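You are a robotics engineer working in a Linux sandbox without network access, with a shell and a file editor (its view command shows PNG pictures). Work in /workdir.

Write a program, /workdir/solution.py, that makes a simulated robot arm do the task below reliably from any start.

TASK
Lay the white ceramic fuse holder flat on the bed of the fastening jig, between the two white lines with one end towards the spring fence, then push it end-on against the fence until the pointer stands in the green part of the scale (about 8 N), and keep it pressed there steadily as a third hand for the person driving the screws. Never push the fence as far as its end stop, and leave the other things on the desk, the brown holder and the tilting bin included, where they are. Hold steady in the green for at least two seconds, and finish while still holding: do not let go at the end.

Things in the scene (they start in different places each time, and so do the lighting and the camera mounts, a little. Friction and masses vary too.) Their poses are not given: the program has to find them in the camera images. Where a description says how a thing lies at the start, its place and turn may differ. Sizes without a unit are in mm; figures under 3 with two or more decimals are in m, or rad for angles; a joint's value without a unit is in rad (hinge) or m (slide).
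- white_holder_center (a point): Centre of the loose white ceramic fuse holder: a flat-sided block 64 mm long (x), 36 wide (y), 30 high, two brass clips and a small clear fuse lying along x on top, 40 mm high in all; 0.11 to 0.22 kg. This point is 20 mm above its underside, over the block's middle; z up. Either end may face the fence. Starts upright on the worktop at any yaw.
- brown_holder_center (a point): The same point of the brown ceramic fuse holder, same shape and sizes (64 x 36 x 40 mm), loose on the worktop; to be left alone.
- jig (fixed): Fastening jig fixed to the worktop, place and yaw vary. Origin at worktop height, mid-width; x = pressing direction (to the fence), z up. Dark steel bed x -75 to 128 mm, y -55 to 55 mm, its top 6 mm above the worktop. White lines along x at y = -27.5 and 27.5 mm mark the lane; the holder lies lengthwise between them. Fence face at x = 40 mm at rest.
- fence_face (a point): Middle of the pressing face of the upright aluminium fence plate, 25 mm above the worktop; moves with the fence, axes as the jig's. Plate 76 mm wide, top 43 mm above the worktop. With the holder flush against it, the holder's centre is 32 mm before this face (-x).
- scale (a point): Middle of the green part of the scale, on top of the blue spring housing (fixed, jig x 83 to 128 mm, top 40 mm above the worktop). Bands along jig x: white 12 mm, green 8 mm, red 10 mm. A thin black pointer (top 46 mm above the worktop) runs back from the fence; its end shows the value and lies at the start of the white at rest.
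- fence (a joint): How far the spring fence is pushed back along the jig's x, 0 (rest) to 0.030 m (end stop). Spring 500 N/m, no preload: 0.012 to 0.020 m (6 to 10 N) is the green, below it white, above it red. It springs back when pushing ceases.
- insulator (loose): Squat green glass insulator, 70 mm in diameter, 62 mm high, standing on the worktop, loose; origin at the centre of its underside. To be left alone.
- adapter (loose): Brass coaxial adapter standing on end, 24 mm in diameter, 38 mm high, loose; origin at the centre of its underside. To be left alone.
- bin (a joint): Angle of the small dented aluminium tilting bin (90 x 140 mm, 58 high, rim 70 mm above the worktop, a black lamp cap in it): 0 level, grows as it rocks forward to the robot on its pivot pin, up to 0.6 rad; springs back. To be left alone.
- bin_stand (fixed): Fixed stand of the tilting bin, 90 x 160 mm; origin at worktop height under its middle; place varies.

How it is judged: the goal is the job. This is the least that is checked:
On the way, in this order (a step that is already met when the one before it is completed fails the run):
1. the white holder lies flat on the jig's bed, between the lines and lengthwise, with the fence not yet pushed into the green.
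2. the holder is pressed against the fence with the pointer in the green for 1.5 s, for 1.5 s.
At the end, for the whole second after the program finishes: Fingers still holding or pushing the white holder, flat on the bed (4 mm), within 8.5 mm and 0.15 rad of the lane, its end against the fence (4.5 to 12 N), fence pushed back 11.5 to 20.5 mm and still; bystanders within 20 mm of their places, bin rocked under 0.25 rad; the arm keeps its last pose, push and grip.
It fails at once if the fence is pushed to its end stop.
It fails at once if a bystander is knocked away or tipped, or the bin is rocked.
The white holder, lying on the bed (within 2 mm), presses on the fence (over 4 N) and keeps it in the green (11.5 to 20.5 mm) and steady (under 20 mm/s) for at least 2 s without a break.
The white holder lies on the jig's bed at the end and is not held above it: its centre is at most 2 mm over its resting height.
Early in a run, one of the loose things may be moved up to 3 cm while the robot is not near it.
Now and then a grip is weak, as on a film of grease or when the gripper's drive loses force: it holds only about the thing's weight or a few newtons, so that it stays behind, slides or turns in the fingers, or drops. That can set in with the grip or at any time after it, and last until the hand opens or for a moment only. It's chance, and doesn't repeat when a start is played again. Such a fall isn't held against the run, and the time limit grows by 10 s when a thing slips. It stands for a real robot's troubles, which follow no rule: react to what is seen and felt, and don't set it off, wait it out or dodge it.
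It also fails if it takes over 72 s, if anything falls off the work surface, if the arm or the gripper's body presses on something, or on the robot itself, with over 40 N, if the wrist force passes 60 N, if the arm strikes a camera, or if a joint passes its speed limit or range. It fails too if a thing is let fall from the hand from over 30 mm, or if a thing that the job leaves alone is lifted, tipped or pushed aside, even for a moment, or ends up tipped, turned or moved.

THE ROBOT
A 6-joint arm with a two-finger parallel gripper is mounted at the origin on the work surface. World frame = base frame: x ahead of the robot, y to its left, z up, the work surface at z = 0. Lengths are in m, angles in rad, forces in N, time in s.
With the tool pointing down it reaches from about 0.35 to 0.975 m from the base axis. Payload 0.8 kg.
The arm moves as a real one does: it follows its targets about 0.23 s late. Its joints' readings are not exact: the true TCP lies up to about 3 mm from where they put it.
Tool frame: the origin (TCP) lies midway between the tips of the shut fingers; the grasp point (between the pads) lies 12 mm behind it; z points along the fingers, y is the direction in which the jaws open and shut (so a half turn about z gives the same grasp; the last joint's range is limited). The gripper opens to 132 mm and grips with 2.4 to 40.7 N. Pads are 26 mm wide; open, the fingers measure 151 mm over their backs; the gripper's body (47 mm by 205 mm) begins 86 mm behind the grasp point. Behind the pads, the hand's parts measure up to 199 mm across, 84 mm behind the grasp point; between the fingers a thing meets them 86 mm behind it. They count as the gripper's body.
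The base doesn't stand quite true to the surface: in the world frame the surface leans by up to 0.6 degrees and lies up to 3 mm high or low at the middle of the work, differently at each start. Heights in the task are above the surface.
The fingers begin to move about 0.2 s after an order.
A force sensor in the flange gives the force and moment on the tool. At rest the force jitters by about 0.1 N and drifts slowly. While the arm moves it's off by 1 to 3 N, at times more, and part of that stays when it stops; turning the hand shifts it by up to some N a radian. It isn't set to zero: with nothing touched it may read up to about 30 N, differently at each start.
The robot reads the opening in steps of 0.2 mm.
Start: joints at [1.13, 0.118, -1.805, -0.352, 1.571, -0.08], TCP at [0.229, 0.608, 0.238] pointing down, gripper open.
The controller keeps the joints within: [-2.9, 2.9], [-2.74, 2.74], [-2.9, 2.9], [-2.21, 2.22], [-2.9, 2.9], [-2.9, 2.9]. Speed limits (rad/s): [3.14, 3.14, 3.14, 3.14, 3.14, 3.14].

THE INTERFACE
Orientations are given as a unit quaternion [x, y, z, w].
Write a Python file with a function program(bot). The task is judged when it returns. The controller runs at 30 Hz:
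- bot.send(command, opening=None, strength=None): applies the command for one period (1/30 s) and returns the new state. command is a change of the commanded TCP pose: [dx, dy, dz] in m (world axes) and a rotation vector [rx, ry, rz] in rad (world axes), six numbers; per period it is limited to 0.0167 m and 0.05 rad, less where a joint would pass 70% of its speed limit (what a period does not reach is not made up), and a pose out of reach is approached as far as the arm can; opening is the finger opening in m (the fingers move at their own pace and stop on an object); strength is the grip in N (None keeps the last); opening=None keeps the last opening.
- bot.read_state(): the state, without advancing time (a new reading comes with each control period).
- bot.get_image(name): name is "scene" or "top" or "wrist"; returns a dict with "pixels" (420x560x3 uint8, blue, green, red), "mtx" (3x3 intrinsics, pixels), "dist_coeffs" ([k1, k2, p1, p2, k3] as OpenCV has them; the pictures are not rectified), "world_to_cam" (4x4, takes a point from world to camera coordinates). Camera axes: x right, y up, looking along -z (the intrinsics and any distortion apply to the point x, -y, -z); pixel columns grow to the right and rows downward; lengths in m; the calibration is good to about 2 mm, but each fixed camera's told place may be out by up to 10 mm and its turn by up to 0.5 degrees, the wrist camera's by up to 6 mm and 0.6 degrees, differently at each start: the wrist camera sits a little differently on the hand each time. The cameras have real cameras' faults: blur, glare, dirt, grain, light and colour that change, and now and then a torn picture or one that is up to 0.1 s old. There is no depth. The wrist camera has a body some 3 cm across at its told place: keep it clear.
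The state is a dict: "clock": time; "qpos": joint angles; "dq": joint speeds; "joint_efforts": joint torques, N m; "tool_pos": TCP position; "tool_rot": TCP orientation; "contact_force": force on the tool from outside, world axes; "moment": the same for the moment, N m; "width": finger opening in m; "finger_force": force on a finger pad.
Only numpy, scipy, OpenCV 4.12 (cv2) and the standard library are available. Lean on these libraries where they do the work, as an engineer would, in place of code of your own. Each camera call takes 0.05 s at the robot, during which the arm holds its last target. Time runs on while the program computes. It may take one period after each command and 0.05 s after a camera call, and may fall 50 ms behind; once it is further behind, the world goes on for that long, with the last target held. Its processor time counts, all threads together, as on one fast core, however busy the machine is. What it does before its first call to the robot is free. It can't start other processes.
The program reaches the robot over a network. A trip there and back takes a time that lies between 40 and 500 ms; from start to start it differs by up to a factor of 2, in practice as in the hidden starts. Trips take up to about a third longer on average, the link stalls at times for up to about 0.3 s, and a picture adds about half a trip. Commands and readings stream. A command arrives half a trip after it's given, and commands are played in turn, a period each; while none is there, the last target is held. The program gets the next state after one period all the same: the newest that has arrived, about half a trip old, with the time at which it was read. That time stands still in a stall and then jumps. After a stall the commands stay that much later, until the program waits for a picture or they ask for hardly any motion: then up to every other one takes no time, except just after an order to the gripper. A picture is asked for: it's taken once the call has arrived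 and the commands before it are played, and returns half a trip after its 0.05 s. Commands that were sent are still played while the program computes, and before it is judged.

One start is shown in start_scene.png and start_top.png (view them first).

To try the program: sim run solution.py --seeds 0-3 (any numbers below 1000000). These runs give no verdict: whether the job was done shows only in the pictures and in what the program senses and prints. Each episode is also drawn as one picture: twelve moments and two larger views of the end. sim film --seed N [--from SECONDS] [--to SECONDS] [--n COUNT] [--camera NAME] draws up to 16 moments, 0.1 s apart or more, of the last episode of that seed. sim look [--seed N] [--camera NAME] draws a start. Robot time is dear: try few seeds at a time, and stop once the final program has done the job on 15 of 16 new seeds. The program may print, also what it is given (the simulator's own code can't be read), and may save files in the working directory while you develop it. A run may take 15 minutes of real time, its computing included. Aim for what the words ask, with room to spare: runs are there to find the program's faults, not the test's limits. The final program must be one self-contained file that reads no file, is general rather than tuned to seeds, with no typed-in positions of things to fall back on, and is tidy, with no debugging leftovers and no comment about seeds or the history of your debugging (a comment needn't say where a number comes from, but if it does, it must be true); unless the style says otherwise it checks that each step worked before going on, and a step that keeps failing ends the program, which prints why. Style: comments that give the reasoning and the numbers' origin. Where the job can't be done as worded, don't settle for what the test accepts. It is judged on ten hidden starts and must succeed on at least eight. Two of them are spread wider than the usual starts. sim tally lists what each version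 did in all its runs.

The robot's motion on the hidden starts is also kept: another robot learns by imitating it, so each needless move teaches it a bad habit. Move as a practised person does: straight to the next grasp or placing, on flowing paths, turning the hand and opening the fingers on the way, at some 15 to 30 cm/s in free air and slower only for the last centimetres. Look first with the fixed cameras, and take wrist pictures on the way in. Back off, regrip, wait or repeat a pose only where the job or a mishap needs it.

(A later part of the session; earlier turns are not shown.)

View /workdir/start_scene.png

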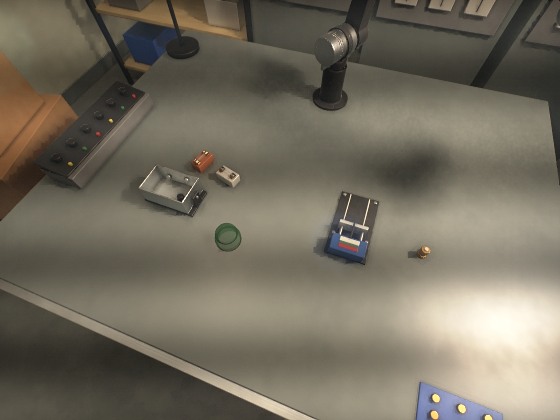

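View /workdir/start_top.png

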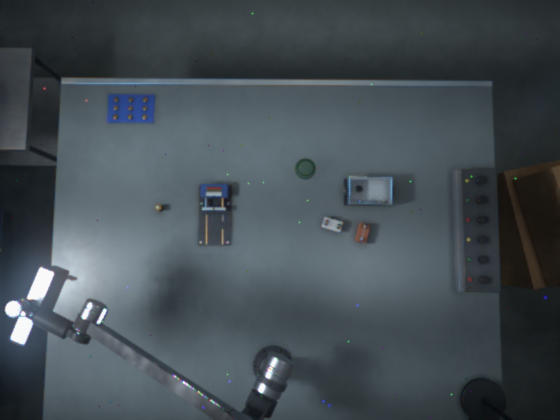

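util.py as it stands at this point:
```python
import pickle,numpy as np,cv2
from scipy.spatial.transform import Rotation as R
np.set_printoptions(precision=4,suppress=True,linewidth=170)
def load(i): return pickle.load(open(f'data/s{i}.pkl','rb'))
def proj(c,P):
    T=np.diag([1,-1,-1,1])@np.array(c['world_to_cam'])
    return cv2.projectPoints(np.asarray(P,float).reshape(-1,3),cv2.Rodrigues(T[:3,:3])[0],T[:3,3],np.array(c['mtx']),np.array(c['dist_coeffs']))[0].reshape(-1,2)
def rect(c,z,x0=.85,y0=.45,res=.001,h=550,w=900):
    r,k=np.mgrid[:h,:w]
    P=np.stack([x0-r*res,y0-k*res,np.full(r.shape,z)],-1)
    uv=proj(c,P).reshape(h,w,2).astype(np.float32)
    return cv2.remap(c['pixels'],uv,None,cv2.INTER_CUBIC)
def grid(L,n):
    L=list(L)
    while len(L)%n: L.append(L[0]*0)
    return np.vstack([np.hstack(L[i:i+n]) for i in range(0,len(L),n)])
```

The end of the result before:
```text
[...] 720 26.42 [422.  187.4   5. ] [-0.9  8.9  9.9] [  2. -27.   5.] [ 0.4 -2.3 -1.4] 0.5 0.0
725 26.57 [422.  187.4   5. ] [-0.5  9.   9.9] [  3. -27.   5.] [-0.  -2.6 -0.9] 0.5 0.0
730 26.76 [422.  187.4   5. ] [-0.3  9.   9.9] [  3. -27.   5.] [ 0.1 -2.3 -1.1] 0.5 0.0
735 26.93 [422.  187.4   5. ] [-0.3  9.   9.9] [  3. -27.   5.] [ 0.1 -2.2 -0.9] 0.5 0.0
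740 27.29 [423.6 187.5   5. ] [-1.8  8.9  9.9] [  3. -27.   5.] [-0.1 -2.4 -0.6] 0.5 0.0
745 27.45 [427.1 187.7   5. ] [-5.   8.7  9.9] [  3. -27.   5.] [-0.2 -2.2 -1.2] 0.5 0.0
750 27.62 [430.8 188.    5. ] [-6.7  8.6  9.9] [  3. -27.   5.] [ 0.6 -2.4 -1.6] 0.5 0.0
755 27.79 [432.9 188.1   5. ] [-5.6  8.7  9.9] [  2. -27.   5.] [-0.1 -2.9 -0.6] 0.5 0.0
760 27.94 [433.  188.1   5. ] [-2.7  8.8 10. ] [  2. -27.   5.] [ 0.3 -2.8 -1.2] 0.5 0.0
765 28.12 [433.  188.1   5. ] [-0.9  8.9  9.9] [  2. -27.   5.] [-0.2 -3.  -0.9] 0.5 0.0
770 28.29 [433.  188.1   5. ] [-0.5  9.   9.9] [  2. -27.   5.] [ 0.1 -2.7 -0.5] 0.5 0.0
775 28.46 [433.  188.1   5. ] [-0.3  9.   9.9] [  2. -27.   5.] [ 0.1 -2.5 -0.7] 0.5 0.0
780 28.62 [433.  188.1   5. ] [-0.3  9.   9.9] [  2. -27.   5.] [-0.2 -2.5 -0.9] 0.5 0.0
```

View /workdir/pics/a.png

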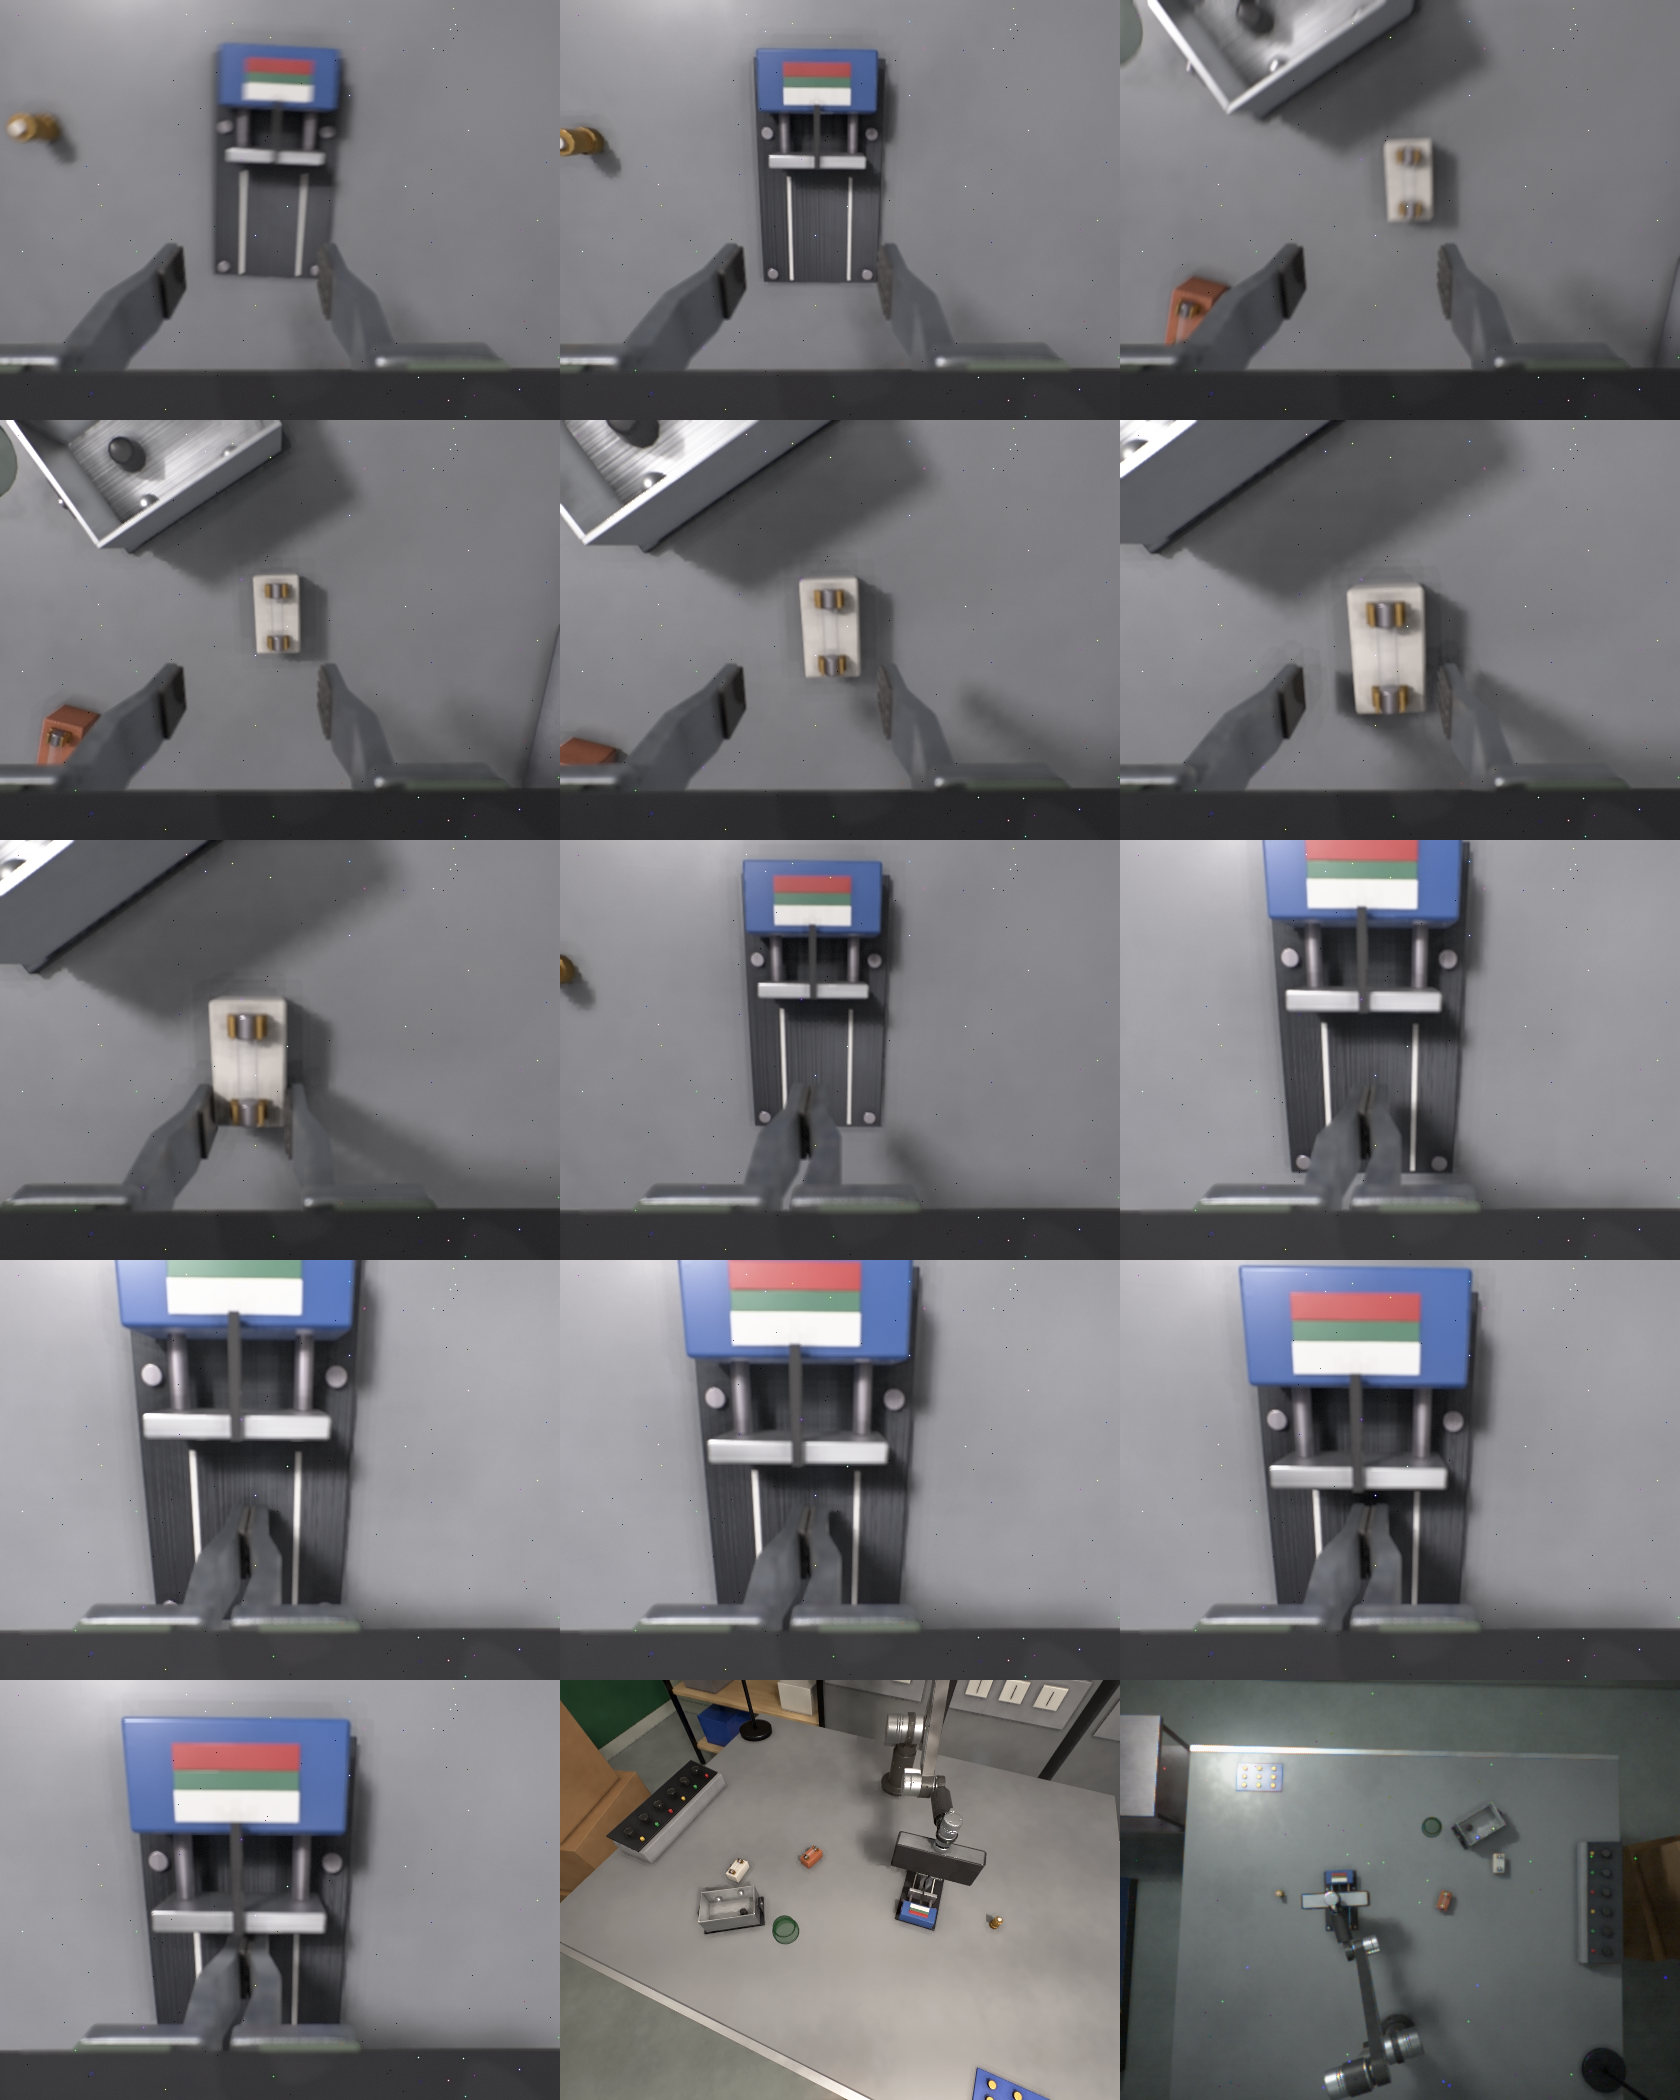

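```bash
cd /workdir; python3 -c "
from util import *
for i in range(16):
  d=load(i);s=d['s'];print(i,s['qpos'],s['tool_pos'],s['tool_rot'],s['width'])
log,pics=pickle.load(open('data/p1.pkl','rb'))
for p in pics[:-2]:
  s=p['s'];T=np.linalg.inv(p['world_to_cam']);Rt=R.from_quat(s['tool_rot']).as_matrix();print(Rt.T@(T[:3,3]-s['tool_pos'])*1e3,R.from_matrix(Rt.T@T[:3,:3]).as_rotvec())
for s in log[296:342]: print(round(s['clock'],2),s['tool_pos'],s['contact_force'],s['moment'],round(s['width'],4),round(s['finger_force'],1))
def g(c,z,x0,y0,h=900,w=560):
  im=rect(c,z,x0,y0,.00025,h,w)
  for k in range(0,h,40): im[k,::4]=(0,255,255)
  for k in range(0,w,40): im[::4,k]=(0,255,255)
  return im
cv2.imwrite('pics/a.png',grid([g(pics[8],.006,.55,.26),g(pics[13],.04,.55,.26),g(pics[6],.03,.67,-.27)],3))
"
```

View /workdir/pics/a.png

```bash
cd /workdir; sim film --seed 3 --from 12.3 --to 13.4 --n 12
```

```text
0 [ 1.131   0.1251 -1.8163 -0.3388  1.5734 -0.0801] [0.2253 0.6018 0.2249] [ 0.8221  0.5691 -0.0144  0.0069] 0.13239599999999999
1 [ 1.1355  0.1182 -1.8055 -0.337   1.5737 -0.08  ] [0.224  0.6062 0.2354] [ 0.8209  0.571  -0.0076  0.0028] 0.13239599999999999
2 [ 1.1299  0.1182 -1.8055 -0.3367  1.5724 -0.0801] [0.2277 0.6047 0.2353] [ 0.8225  0.5687 -0.0074  0.0034] 0.13239599999999999
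3 [ 1.1249  0.1182 -1.8174 -0.3378  1.5678 -0.0802] [0.2297 0.5991 0.2285] [ 0.8238  0.5667 -0.0109  0.008 ] 0.13239599999999999
4 [ 1.1333  0.1182 -1.8056 -0.3367  1.5753 -0.08  ] [0.225  0.6058 0.2353] [ 0.8215  0.5701 -0.0082  0.0022] 0.13239599999999999
5 [ 1.1309  0.1182 -1.8056 -0.3367  1.5747 -0.0801] [0.2266 0.6052 0.2353] [ 0.8222  0.5691 -0.008   0.0024] 0.13239599999999999
6 [ 1.1355  0.1251 -1.8163 -0.3387  1.5741 -0.08  ] [0.2223 0.6028 0.2248] [ 0.8208  0.571  -0.0146  0.0066] 0.13239599999999999
7 [ 1.1289  0.1182 -1.8056 -0.3367  1.5704 -0.0801] [0.2287 0.6043 0.2353] [ 0.8227  0.5683 -0.0069  0.0043] 0.13239599999999999
8 [ 1.1316  0.1182 -1.8056 -0.337   1.5734 -0.08  ] [0.2265 0.6053 0.2354] [ 0.822   0.5694 -0.0075  0.0029] 0.13239599999999999
9 [ 1.1344  0.1182 -1.8055 -0.3367  1.5755 -0.08  ] [0.2243 0.606  0.2353] [ 0.8212  0.5705 -0.0082  0.0021] 0.13239599999999999
10 [ 1.1355  0.1257 -1.8056 -0.3367  1.5742 -0.08  ] [0.2239 0.6063 0.2305] [ 0.8209  0.571  -0.0112  0.0045] 0.13239599999999999
11 [ 1.1276  0.1257 -1.8056 -0.337   1.5658 -0.0801] [0.2305 0.6038 0.2305] [ 0.8231  0.5678 -0.0089  0.008 ] 0.13239599999999999
12 [ 1.1249  0.1182 -1.8055 -0.337   1.5682 -0.0802] [0.2316 0.6032 0.2354] [ 0.8239  0.5667 -0.0063  0.0051] 0.13239599999999999
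13 [ 1.1355  0.1182 -1.8055 -0.337   1.5759 -0.08  ] [0.2235 0.6064 0.2354] [ 0.8209  0.571  -0.0082  0.0018] 0.13239599999999999
14 [ 1.1278  0.1182 -1.8056 -0.337   1.5659 -0.0802] [0.2303 0.6037 0.2354] [ 0.823   0.5679 -0.0057  0.0061] 0.13239599999999999
15 [ 1.13    0.1182 -1.8055 -0.337   1.5727 -0.0801] [0.2276 0.6049 0.2354] [ 0.8225  0.5688 -0.0074  0.0031] 0.13239599999999999
[  73.6507   14.4214 -166.9454] [2.0786 2.0794 0.2807]
[  72.1299    5.9006 -169.5201] [2.0971 2.0581 0.2744]
[  73.9596   14.4006 -168.6616] [2.0805 2.0812 0.2769]
[  69.7003    8.307  -167.2311] [2.0701 2.0776 0.277 ]
[  74.2777   13.7708 -168.3555] [2.0756 2.0747 0.2743]
[  74.       14.4664 -168.7448] [2.0804 2.0813 0.2768]
[  74.0006   14.4832 -168.8096] [2.0804 2.0814 0.2768]
[  73.9733   14.4743 -168.6463] [2.0805 2.0813 0.277 ]
[  73.7944   14.5888 -168.4805] [2.0804 2.081  0.2775]
[  74.1455   14.6369 -168.8577] [2.0802 2.0819 0.2766]
[  73.9785   14.4642 -168.6499] [2.0804 2.0813 0.2769]
[  73.9697   14.4628 -168.6382] [2.0804 2.0813 0.277 ]
[  73.9729   14.4607 -168.6477] [2.0804 2.0813 0.2769]
[  73.9623   14.4565 -168.6421] [2.0804 2.0813 0.277 ]
11.29 [ 0.5527 -0.3342  0.02  ] [ 4.0129 -2.2704  0.2911] [-0.0761 -0.0197 -0.0206] 0.0573 0.0
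11.32 [ 0.5523 -0.3348  0.02  ] [ 3.0865 -3.1807 -0.3174] [-0.143   0.0197 -0.0205] 0.0526 0.1
11.35 [ 0.552  -0.3352  0.02  ] [ 4.0394 -2.5699 -0.0651] [-0.1705  0.0202 -0.0209] 0.046 0.2
11.39 [ 0.5522 -0.3352  0.02  ] [ 4.1243 -3.0437  0.0486] [-0.0597 -0.0146 -0.0061] 0.0377 0.6
11.42 [ 0.5523 -0.335   0.02  ] [ 4.3041 -2.5911  0.1499] [-0.0437 -0.0067 -0.0008] 0.0363 34.4
11.45 [ 0.5523 -0.335   0.02  ] [ 3.8459 -1.8132  0.2448] [-0.0516 -0.0044 -0.0076] 0.0363 34.4
11.48 [ 0.5523 -0.335   0.02  ] [ 3.5773 -2.5381 -0.1107] [-0.0678 -0.0151 -0.0115] 0.0363 34.4
11.53 [ 0.5523 -0.335   0.02  ] [ 4.3236 -2.6253 -0.3349] [-0.099  -0.0292 -0.0142] 0.0363 34.4
11.56 [ 0.5523 -0.335   0.02  ] [ 4.1588 -2.8327 -0.5423] [-0.1292 -0.0207 -0.0228] 0.0363 34.4
11.59 [ 0.5517 -0.3355  0.02  ] [ 3.0493 -3.6398 -1.2419] [-0.2591 -0.0374 -0.035 ] 0.0358 26.1
11.62 [ 0.5524 -0.3345  0.0199] [ 4.5983 -1.9423 -0.5739] [-0.0668 -0.0207 -0.0161] 0.0358 14.5
11.66 [ 0.5526 -0.3342  0.0199] [ 4.4693 -3.018  -0.1898] [-0.0803 -0.029  -0.0088] 0.0359 12.6
11.69 [ 0.5526 -0.3343  0.0199] [ 4.25   -2.6151 -0.7348] [-0.0965 -0.0505 -0.0155] 0.0359 12.2
11.72 [ 0.5526 -0.3343  0.0199] [ 4.2825 -2.8538 -0.0835] [-0.0979 -0.0489 -0.0226] 0.0359 12.1
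11.76 [ 0.5526 -0.3343  0.0199] [ 4.082  -2.8574 -0.69  ] [-0.0822 -0.0313 -0.0233] 0.0359 12.0
11.79 [ 0.5526 -0.3343  0.0199] [ 4.2099 -2.9666 -0.2936] [-0.0881 -0.0475 -0.0108] 0.0359 12.0
11.82 [ 0.5526 -0.3343  0.0199] [ 4.0141 -3.0526 -0.8636] [-0.0774 -0.0433 -0.0272] 0.0359 12.0
11.86 [ 0.5526 -0.3343  0.0199] [ 4.2489 -3.1111 -0.7283] [-0.0922 -0.0375 -0.0177] 0.0359 12.0
11.89 [ 0.5526 -0.3343  0.0199] [ 4.1592 -2.8018 -0.6191] [-0.109  -0.0318 -0.024 ] 0.0359 12.0
11.93 [ 0.5526 -0.3343  0.0199] [ 4.2234 -2.9516 -0.5215] [-0.1004 -0.0324 -0.0183] 0.0359 12.0
11.96 [ 0.5526 -0.3343  0.0199] [ 4.0428 -2.7203 -0.6161] [-0.1031 -0.0134 -0.0174] 0.0359 12.0
11.97 [ 0.5526 -0.3343  0.0199] [ 4.0407 -2.9963 -0.6926] [-0.0966 -0.013  -0.0083] 0.0359 12.0
12.03 [ 0.5526 -0.3343  0.0199] [ 3.8043 -3.0812 -0.4136] [-0.1036 -0.0252 -0.0217] 0.0359 12.0
12.06 [ 0.5526 -0.3343  0.02  ] [ 4.06   -3.0208 -0.0925] [-0.1084 -0.0193 -0.0174] 0.0359 12.0
12.09 [ 0.5526 -0.3343  0.0199] [ 4.1514 -2.9548 -0.3635] [-0.1093 -0.016  -0.0142] 0.0359 12.0
12.31 [ 0.5526 -0.3343  0.02  ] [ 4.4085 -2.9938 -0.3762] [-0.1088 -0.0144 -0.0187] 0.0359 12.0
12.34 [ 0.5526 -0.3343  0.0199] [ 3.8684 -3.2361 -0.5298] [-0.1163 -0.0157 -0.0157] 0.0359 12.0
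12.38 [ 0.5526 -0.3343  0.0199] [ 3.7216 -3.0417 -0.3881] [-0.1139 -0.0099 -0.0236] 0.0359 12.0
12.42 [ 0.5526 -0.3343  0.02  ] [ 4.2666 -2.8096 -0.4696] [-0.1122 -0.0189 -0.0226] 0.0359 12.0
12.45 [ 0.5526 -0.3343  0.0199] [ 3.9969 -3.3044 -0.2643] [-0.1101 -0.0138 -0.0197] 0.0359 12.0
12.48 [ 0.5526 -0.3343  0.02  ] [ 3.9809 -2.7989 -0.4515] [-0.1133 -0.0119 -0.02  ] 0.0359 12.0
12.52 [ 0.5526 -0.3343  0.0199] [ 4.2312 -3.0933 -0.5741] [-0.1165 -0.0206 -0.0184] 0.0359 12.0
12.55 [ 0.5526 -0.3343  0.0199] [ 3.8531 -3.3126 -0.313 ] [-0.1056 -0.0155 -0.0149] 0.0359 12.0
12.57 [ 0.5526 -0.3343  0.0199] [ 4.0626 -3.1096 -0.1029] [-0.1223 -0.0279 -0.0124] 0.0359 12.0
12.62 [ 0.5524 -0.334   0.0199] [ 5.2553 -3.3744 -0.2772] [-0.1894 -0.1323 -0.0354] 0.0359 12.0
12.64 [ 0.5519 -0.3336  0.0199] [ 5.6207 -4.0178 -0.6369] [-0.181  -0.1197 -0.0091] 0.0359 12.0
12.68 [ 0.5502 -0.3322  0.0201] [ 4.5686 -2.3323 -1.7478] [-0.0869 -0.0351 -0.0188] 0.0359 12.0
12.72 [ 0.5491 -0.3313  0.021 ] [ 3.9721 -1.5975 -2.2261] [-0.0729  0.0105 -0.01  ] 0.0359 12.0
12.74 [ 0.5488 -0.331   0.0227] [ 4.1717 -2.1082 -2.9444] [-0.0505  0.0188 -0.0087] 0.0359 12.0
12.78 [ 0.5492 -0.3309  0.0274] [ 4.1467 -2.4459 -2.2209] [-0.0652 -0.0436 -0.0127] 0.0358 12.0
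12.82 [ 0.5496 -0.331   0.032 ] [ 4.0323 -2.9986 -1.906 ] [-0.0896 -0.0688 -0.028 ] 0.035 12.0
12.85 [ 0.5495 -0.3312  0.0369] [ 3.9087 -3.0446 -1.1104] [-0.0671 -0.0248 -0.0128] 0.0241 0.0
12.87 [ 0.5493 -0.3312  0.0392] [ 3.7446 -2.6413 -1.2168] [-0.0716 -0.0044 -0.0122] 0.0173 0.0
12.91 [ 0.5494 -0.3309  0.0454] [ 5.6619 -1.7414 -1.4285] [-0.0564 -0.0256 -0.0181] 0.0073 0.0
12.93 [ 0.5496 -0.331   0.0493] [ 5.3631 -1.0463 -1.3083] [-0.0629 -0.0206 -0.0103] 0.0042 0.0
12.98 [ 0.5498 -0.3313  0.0574] [ 5.0855 -2.0789 -0.5495] [-0.082  -0.0148 -0.0192] 0.0014 0.0
```

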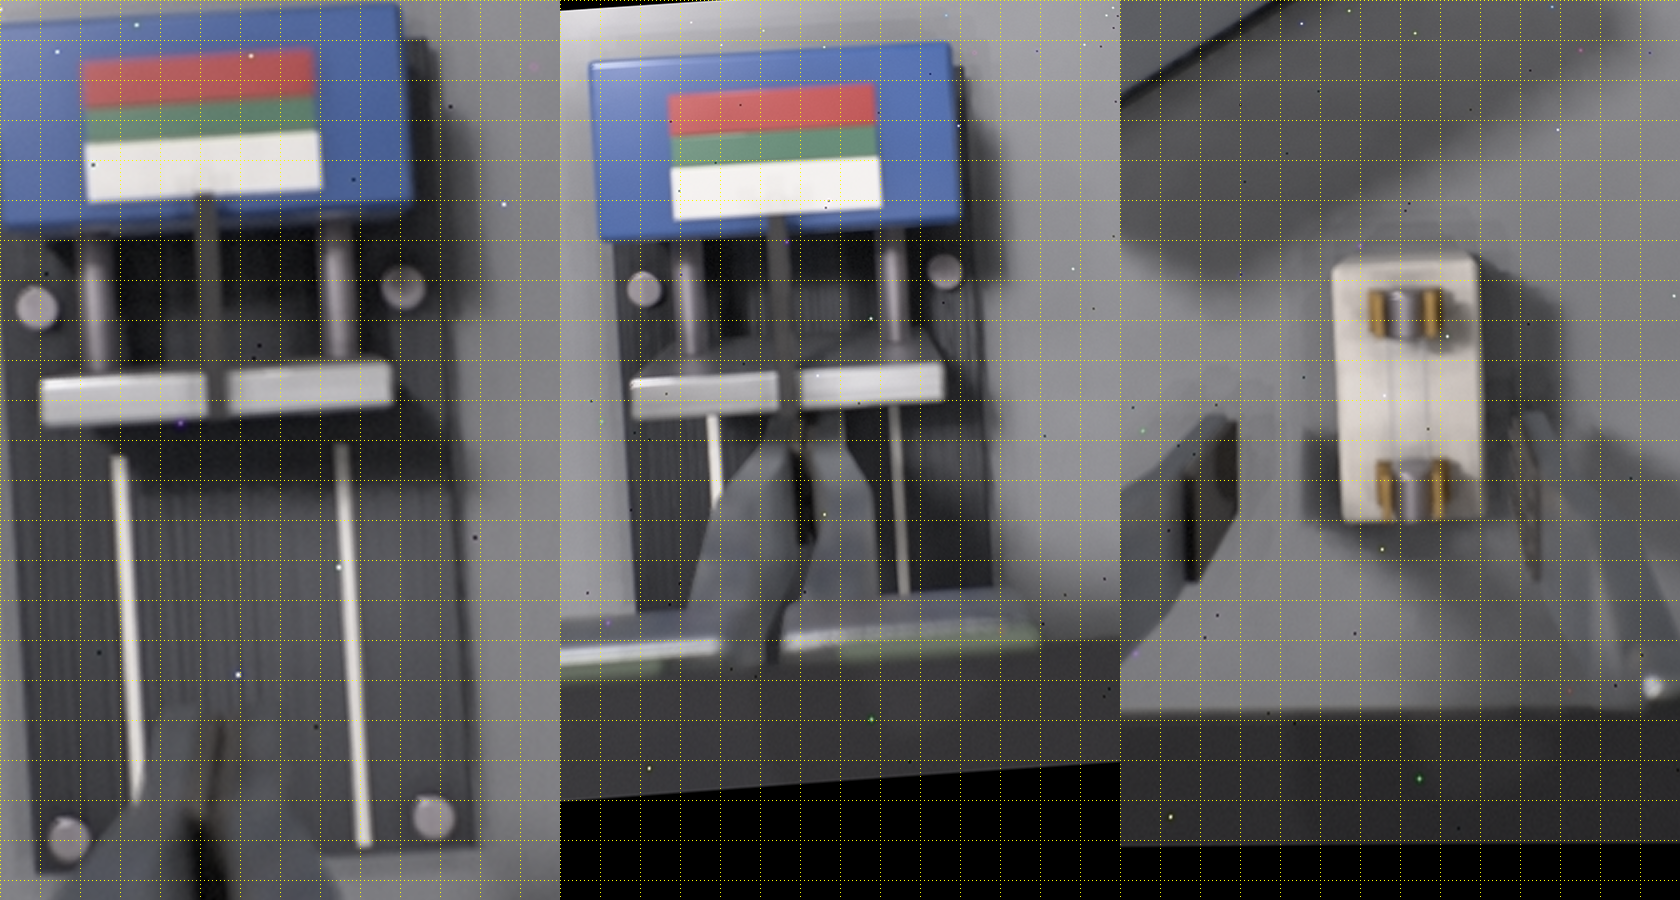

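```text
picture: /workdir/pics/part_0_3.png
```

```bash
cd /workdir; cat > fing.py <<'E'
from util import *
G=[]
for i in range(16):
    g=cv2.medianBlur(load(i)['wrist']['pixels'],3).mean(2).astype(np.float32);G.append(np.log(g+5))
def em(g):
    g=cv2.GaussianBlur(g,(0,0),1.2);m=np.hypot(cv2.Sobel(g,-1,1,0),cv2.Sobel(g,-1,0,1))/8;return m/(m+.02)
E=[em(g) for g in G]
c=dict(load(1)['wrist']);T=np.eye(4);T[:3,:3]=R.from_rotvec([2.0804,2.0813,.277]).as_matrix();T[:3,3]=[.07397,.01446,-.16864];c['world_to_cam']=np.linalg.inv(T)
out=[]
for (x0,x1) in((50,150),(355,455)):
    S=[]
    for e in E:
        m=cv2.matchTemplate(e[215:345,x0-20:x1+20],E[10][235:325,x0:x1],cv2.TM_CCOEFF_NORMED);m=cv2.resize(m,None,fx=5,fy=5,interpolation=cv2.INTER_CUBIC);S.append((np.array(cv2.minMaxLoc(m)[3])-2)/5-20)
    S=np.array(S);S-=S.mean(0);print(S.T)
    A=np.mean([cv2.warpAffine(g,np.float32([[1,0,-s[0]],[0,1,-s[1]]]),(560,420),borderMode=1) for g,s in zip(G,S)],0)
    np.save(f'data/fing{x0}.npy',A)
    a=cv2.normalize(A[230:340,x0:x1],None,0,255,cv2.NORM_MINMAX).astype(np.uint8)
    a=cv2.cvtColor(cv2.resize(a,None,fx=8,fy=8,interpolation=cv2.INTER_CUBIC),8)
    a[4::80,::4]=(0,255,255);a[::4,4::80]=(0,255,255)
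    for u in proj(c,[(x,y,z) for x in(-.013,.013) for y in(-.0662,.0662) for z in(0,-.024)]):
        cv2.circle(a,tuple(((u-[x0,230])*8+4).astype(int)),4,(0,0,255),-1)
    out.append(a)
print(proj(c,[(.0235,0,-.098)]),np.mean([np.argmax(e[350:400,200:300].mean(1))+350 for e in E]))
cv2.imwrite('pics/a.png',np.hstack(out))
E
python3 fing.py
```

View /workdir/pics/a.png

```text
[[  2.6125  -7.3875   5.0125  -1.5875   4.2125   4.8125   0.6125  -3.3875  -3.3875   4.6125  -3.7875   7.6125  -4.5875   5.4125   2.6125 -13.3875]
 [  7.0625   3.0625   4.2625  -1.1375  -6.9375 -13.1375   2.0625  -0.1375  -0.1375  -1.1375   2.4625   5.0625  -3.3375  -0.9375   4.0625  -1.1375]]
[[  3.0875  -7.7125   0.8875   1.8875  -1.1125   1.8875   5.8875  -1.9125  -3.9125   4.0875  -9.5125   2.6875   1.6875   7.8875   2.8875  -8.7125]
 [  4.8625   4.0625   7.0625  -0.9375  -8.1375 -14.3375   0.8625  -0.9375   2.6625  -5.9375   3.4625   6.8625  -2.9375  -0.1375   3.4625   0.0625]]
[[220.6625 336.8258]] 372.5
```

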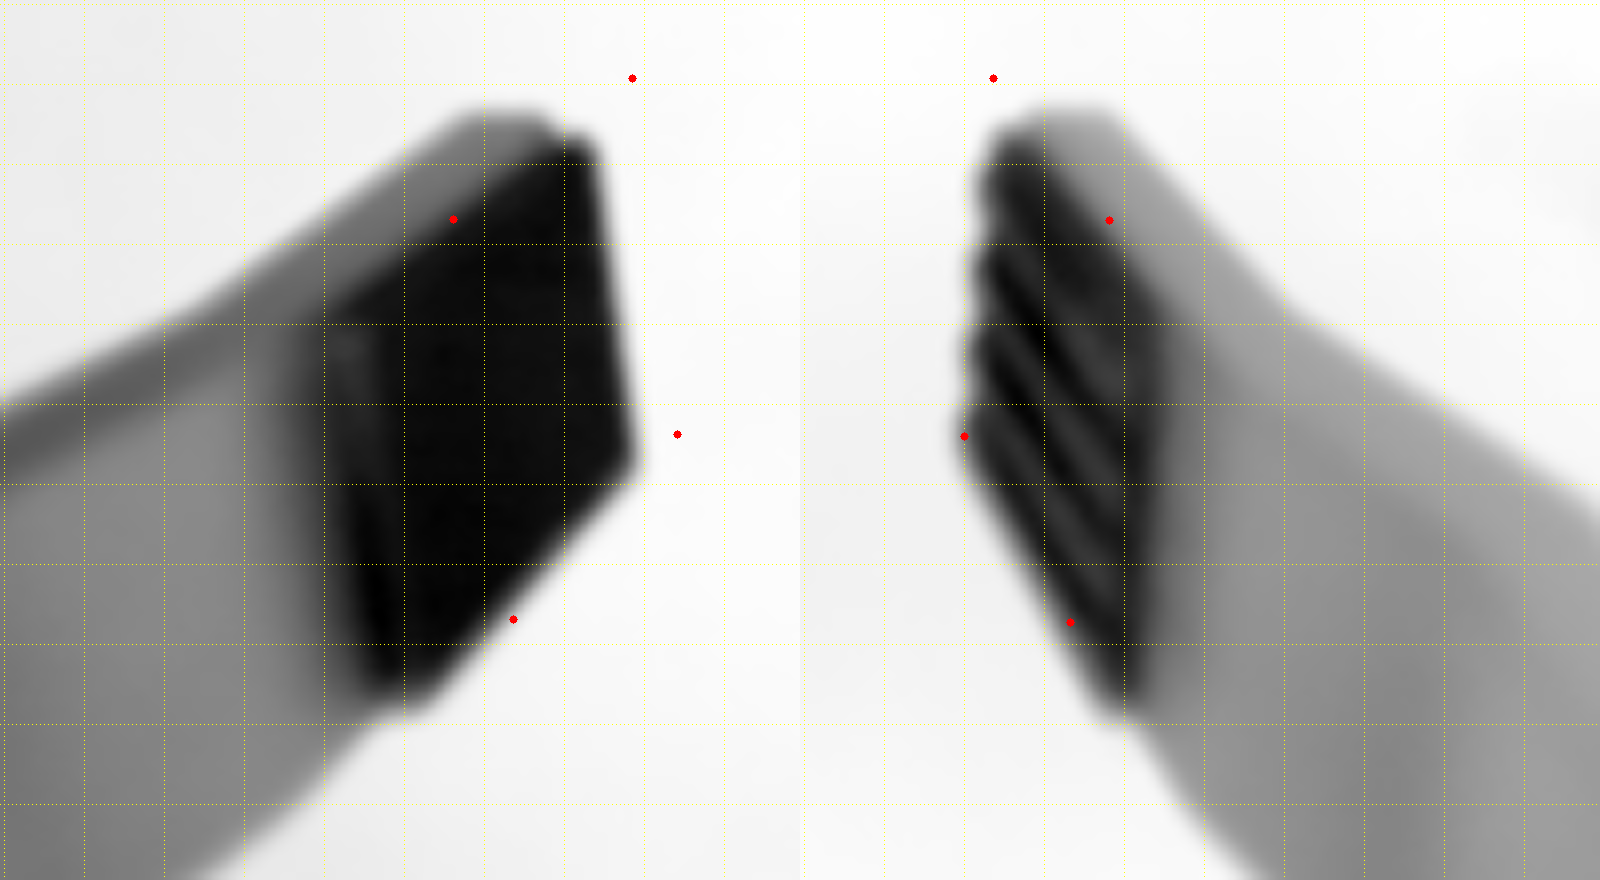

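```bash
cd /workdir; cat > f2.py <<'E'
from util import *
from scipy.optimize import least_squares
L=np.array([(124,246.3),(129.3,288.5),(104,318),(118,243.3),(108,243.3),(75,267.5)])
Rr=np.array([(377.5,247),(373.5,287),(391.5,318),(383,243),(393.5,243),(416,268)])
c=dict(load(1)['wrist'])
def res(p):
    T=np.eye(4);T[:3,:3]=R.from_rotvec([2.0804,2.0813,.277]).as_matrix();T[:3,3]=np.array([.07397,.01446,-.16864])+p[:3]/1e3;c['world_to_cam']=np.linalg.inv(T)
    P=p[3:].reshape(-1,3)
    return np.r_[(proj(c,P*[1,-1,1]/1e3)-L).ravel(),(proj(c,P/1e3)-Rr).ravel(),10*(P[:3,1]-66.2),3*P[:2,2],10*(P[0,0]+P[1,0])]
r=least_squares(res,np.r_[0,0,0,np.tile([0,66,0],6)].astype(float));print(r.x.reshape(-1,3),r.fun)
E
python3 f2.py
```

```text
[[  1.7658   1.2017   3.2367]
 [ 11.8796  66.2     -0.0095]
 [-11.8796  66.1927   0.0095]
 [-12.2597  66.2072 -28.5382]
 [ 14.7015  68.0428  -2.38  ]
 [ 14.3064  73.8204  -1.3634]
 [ 13.2179  74.8972 -29.244 ]] [ 0.2365  0.2827  0.4013 -0.8978 -0.5445 -0.2279  0.0005 -0.204   0.0005 -0.2016 -0.0004  0.1268  0.2323 -0.293   0.7912  0.9077 -0.8747  0.2254  0.0005  0.2028  0.0006
  0.2005 -0.0006 -0.1262  0.0002 -0.0727  0.0725 -0.0285  0.0285  0.    ]
```

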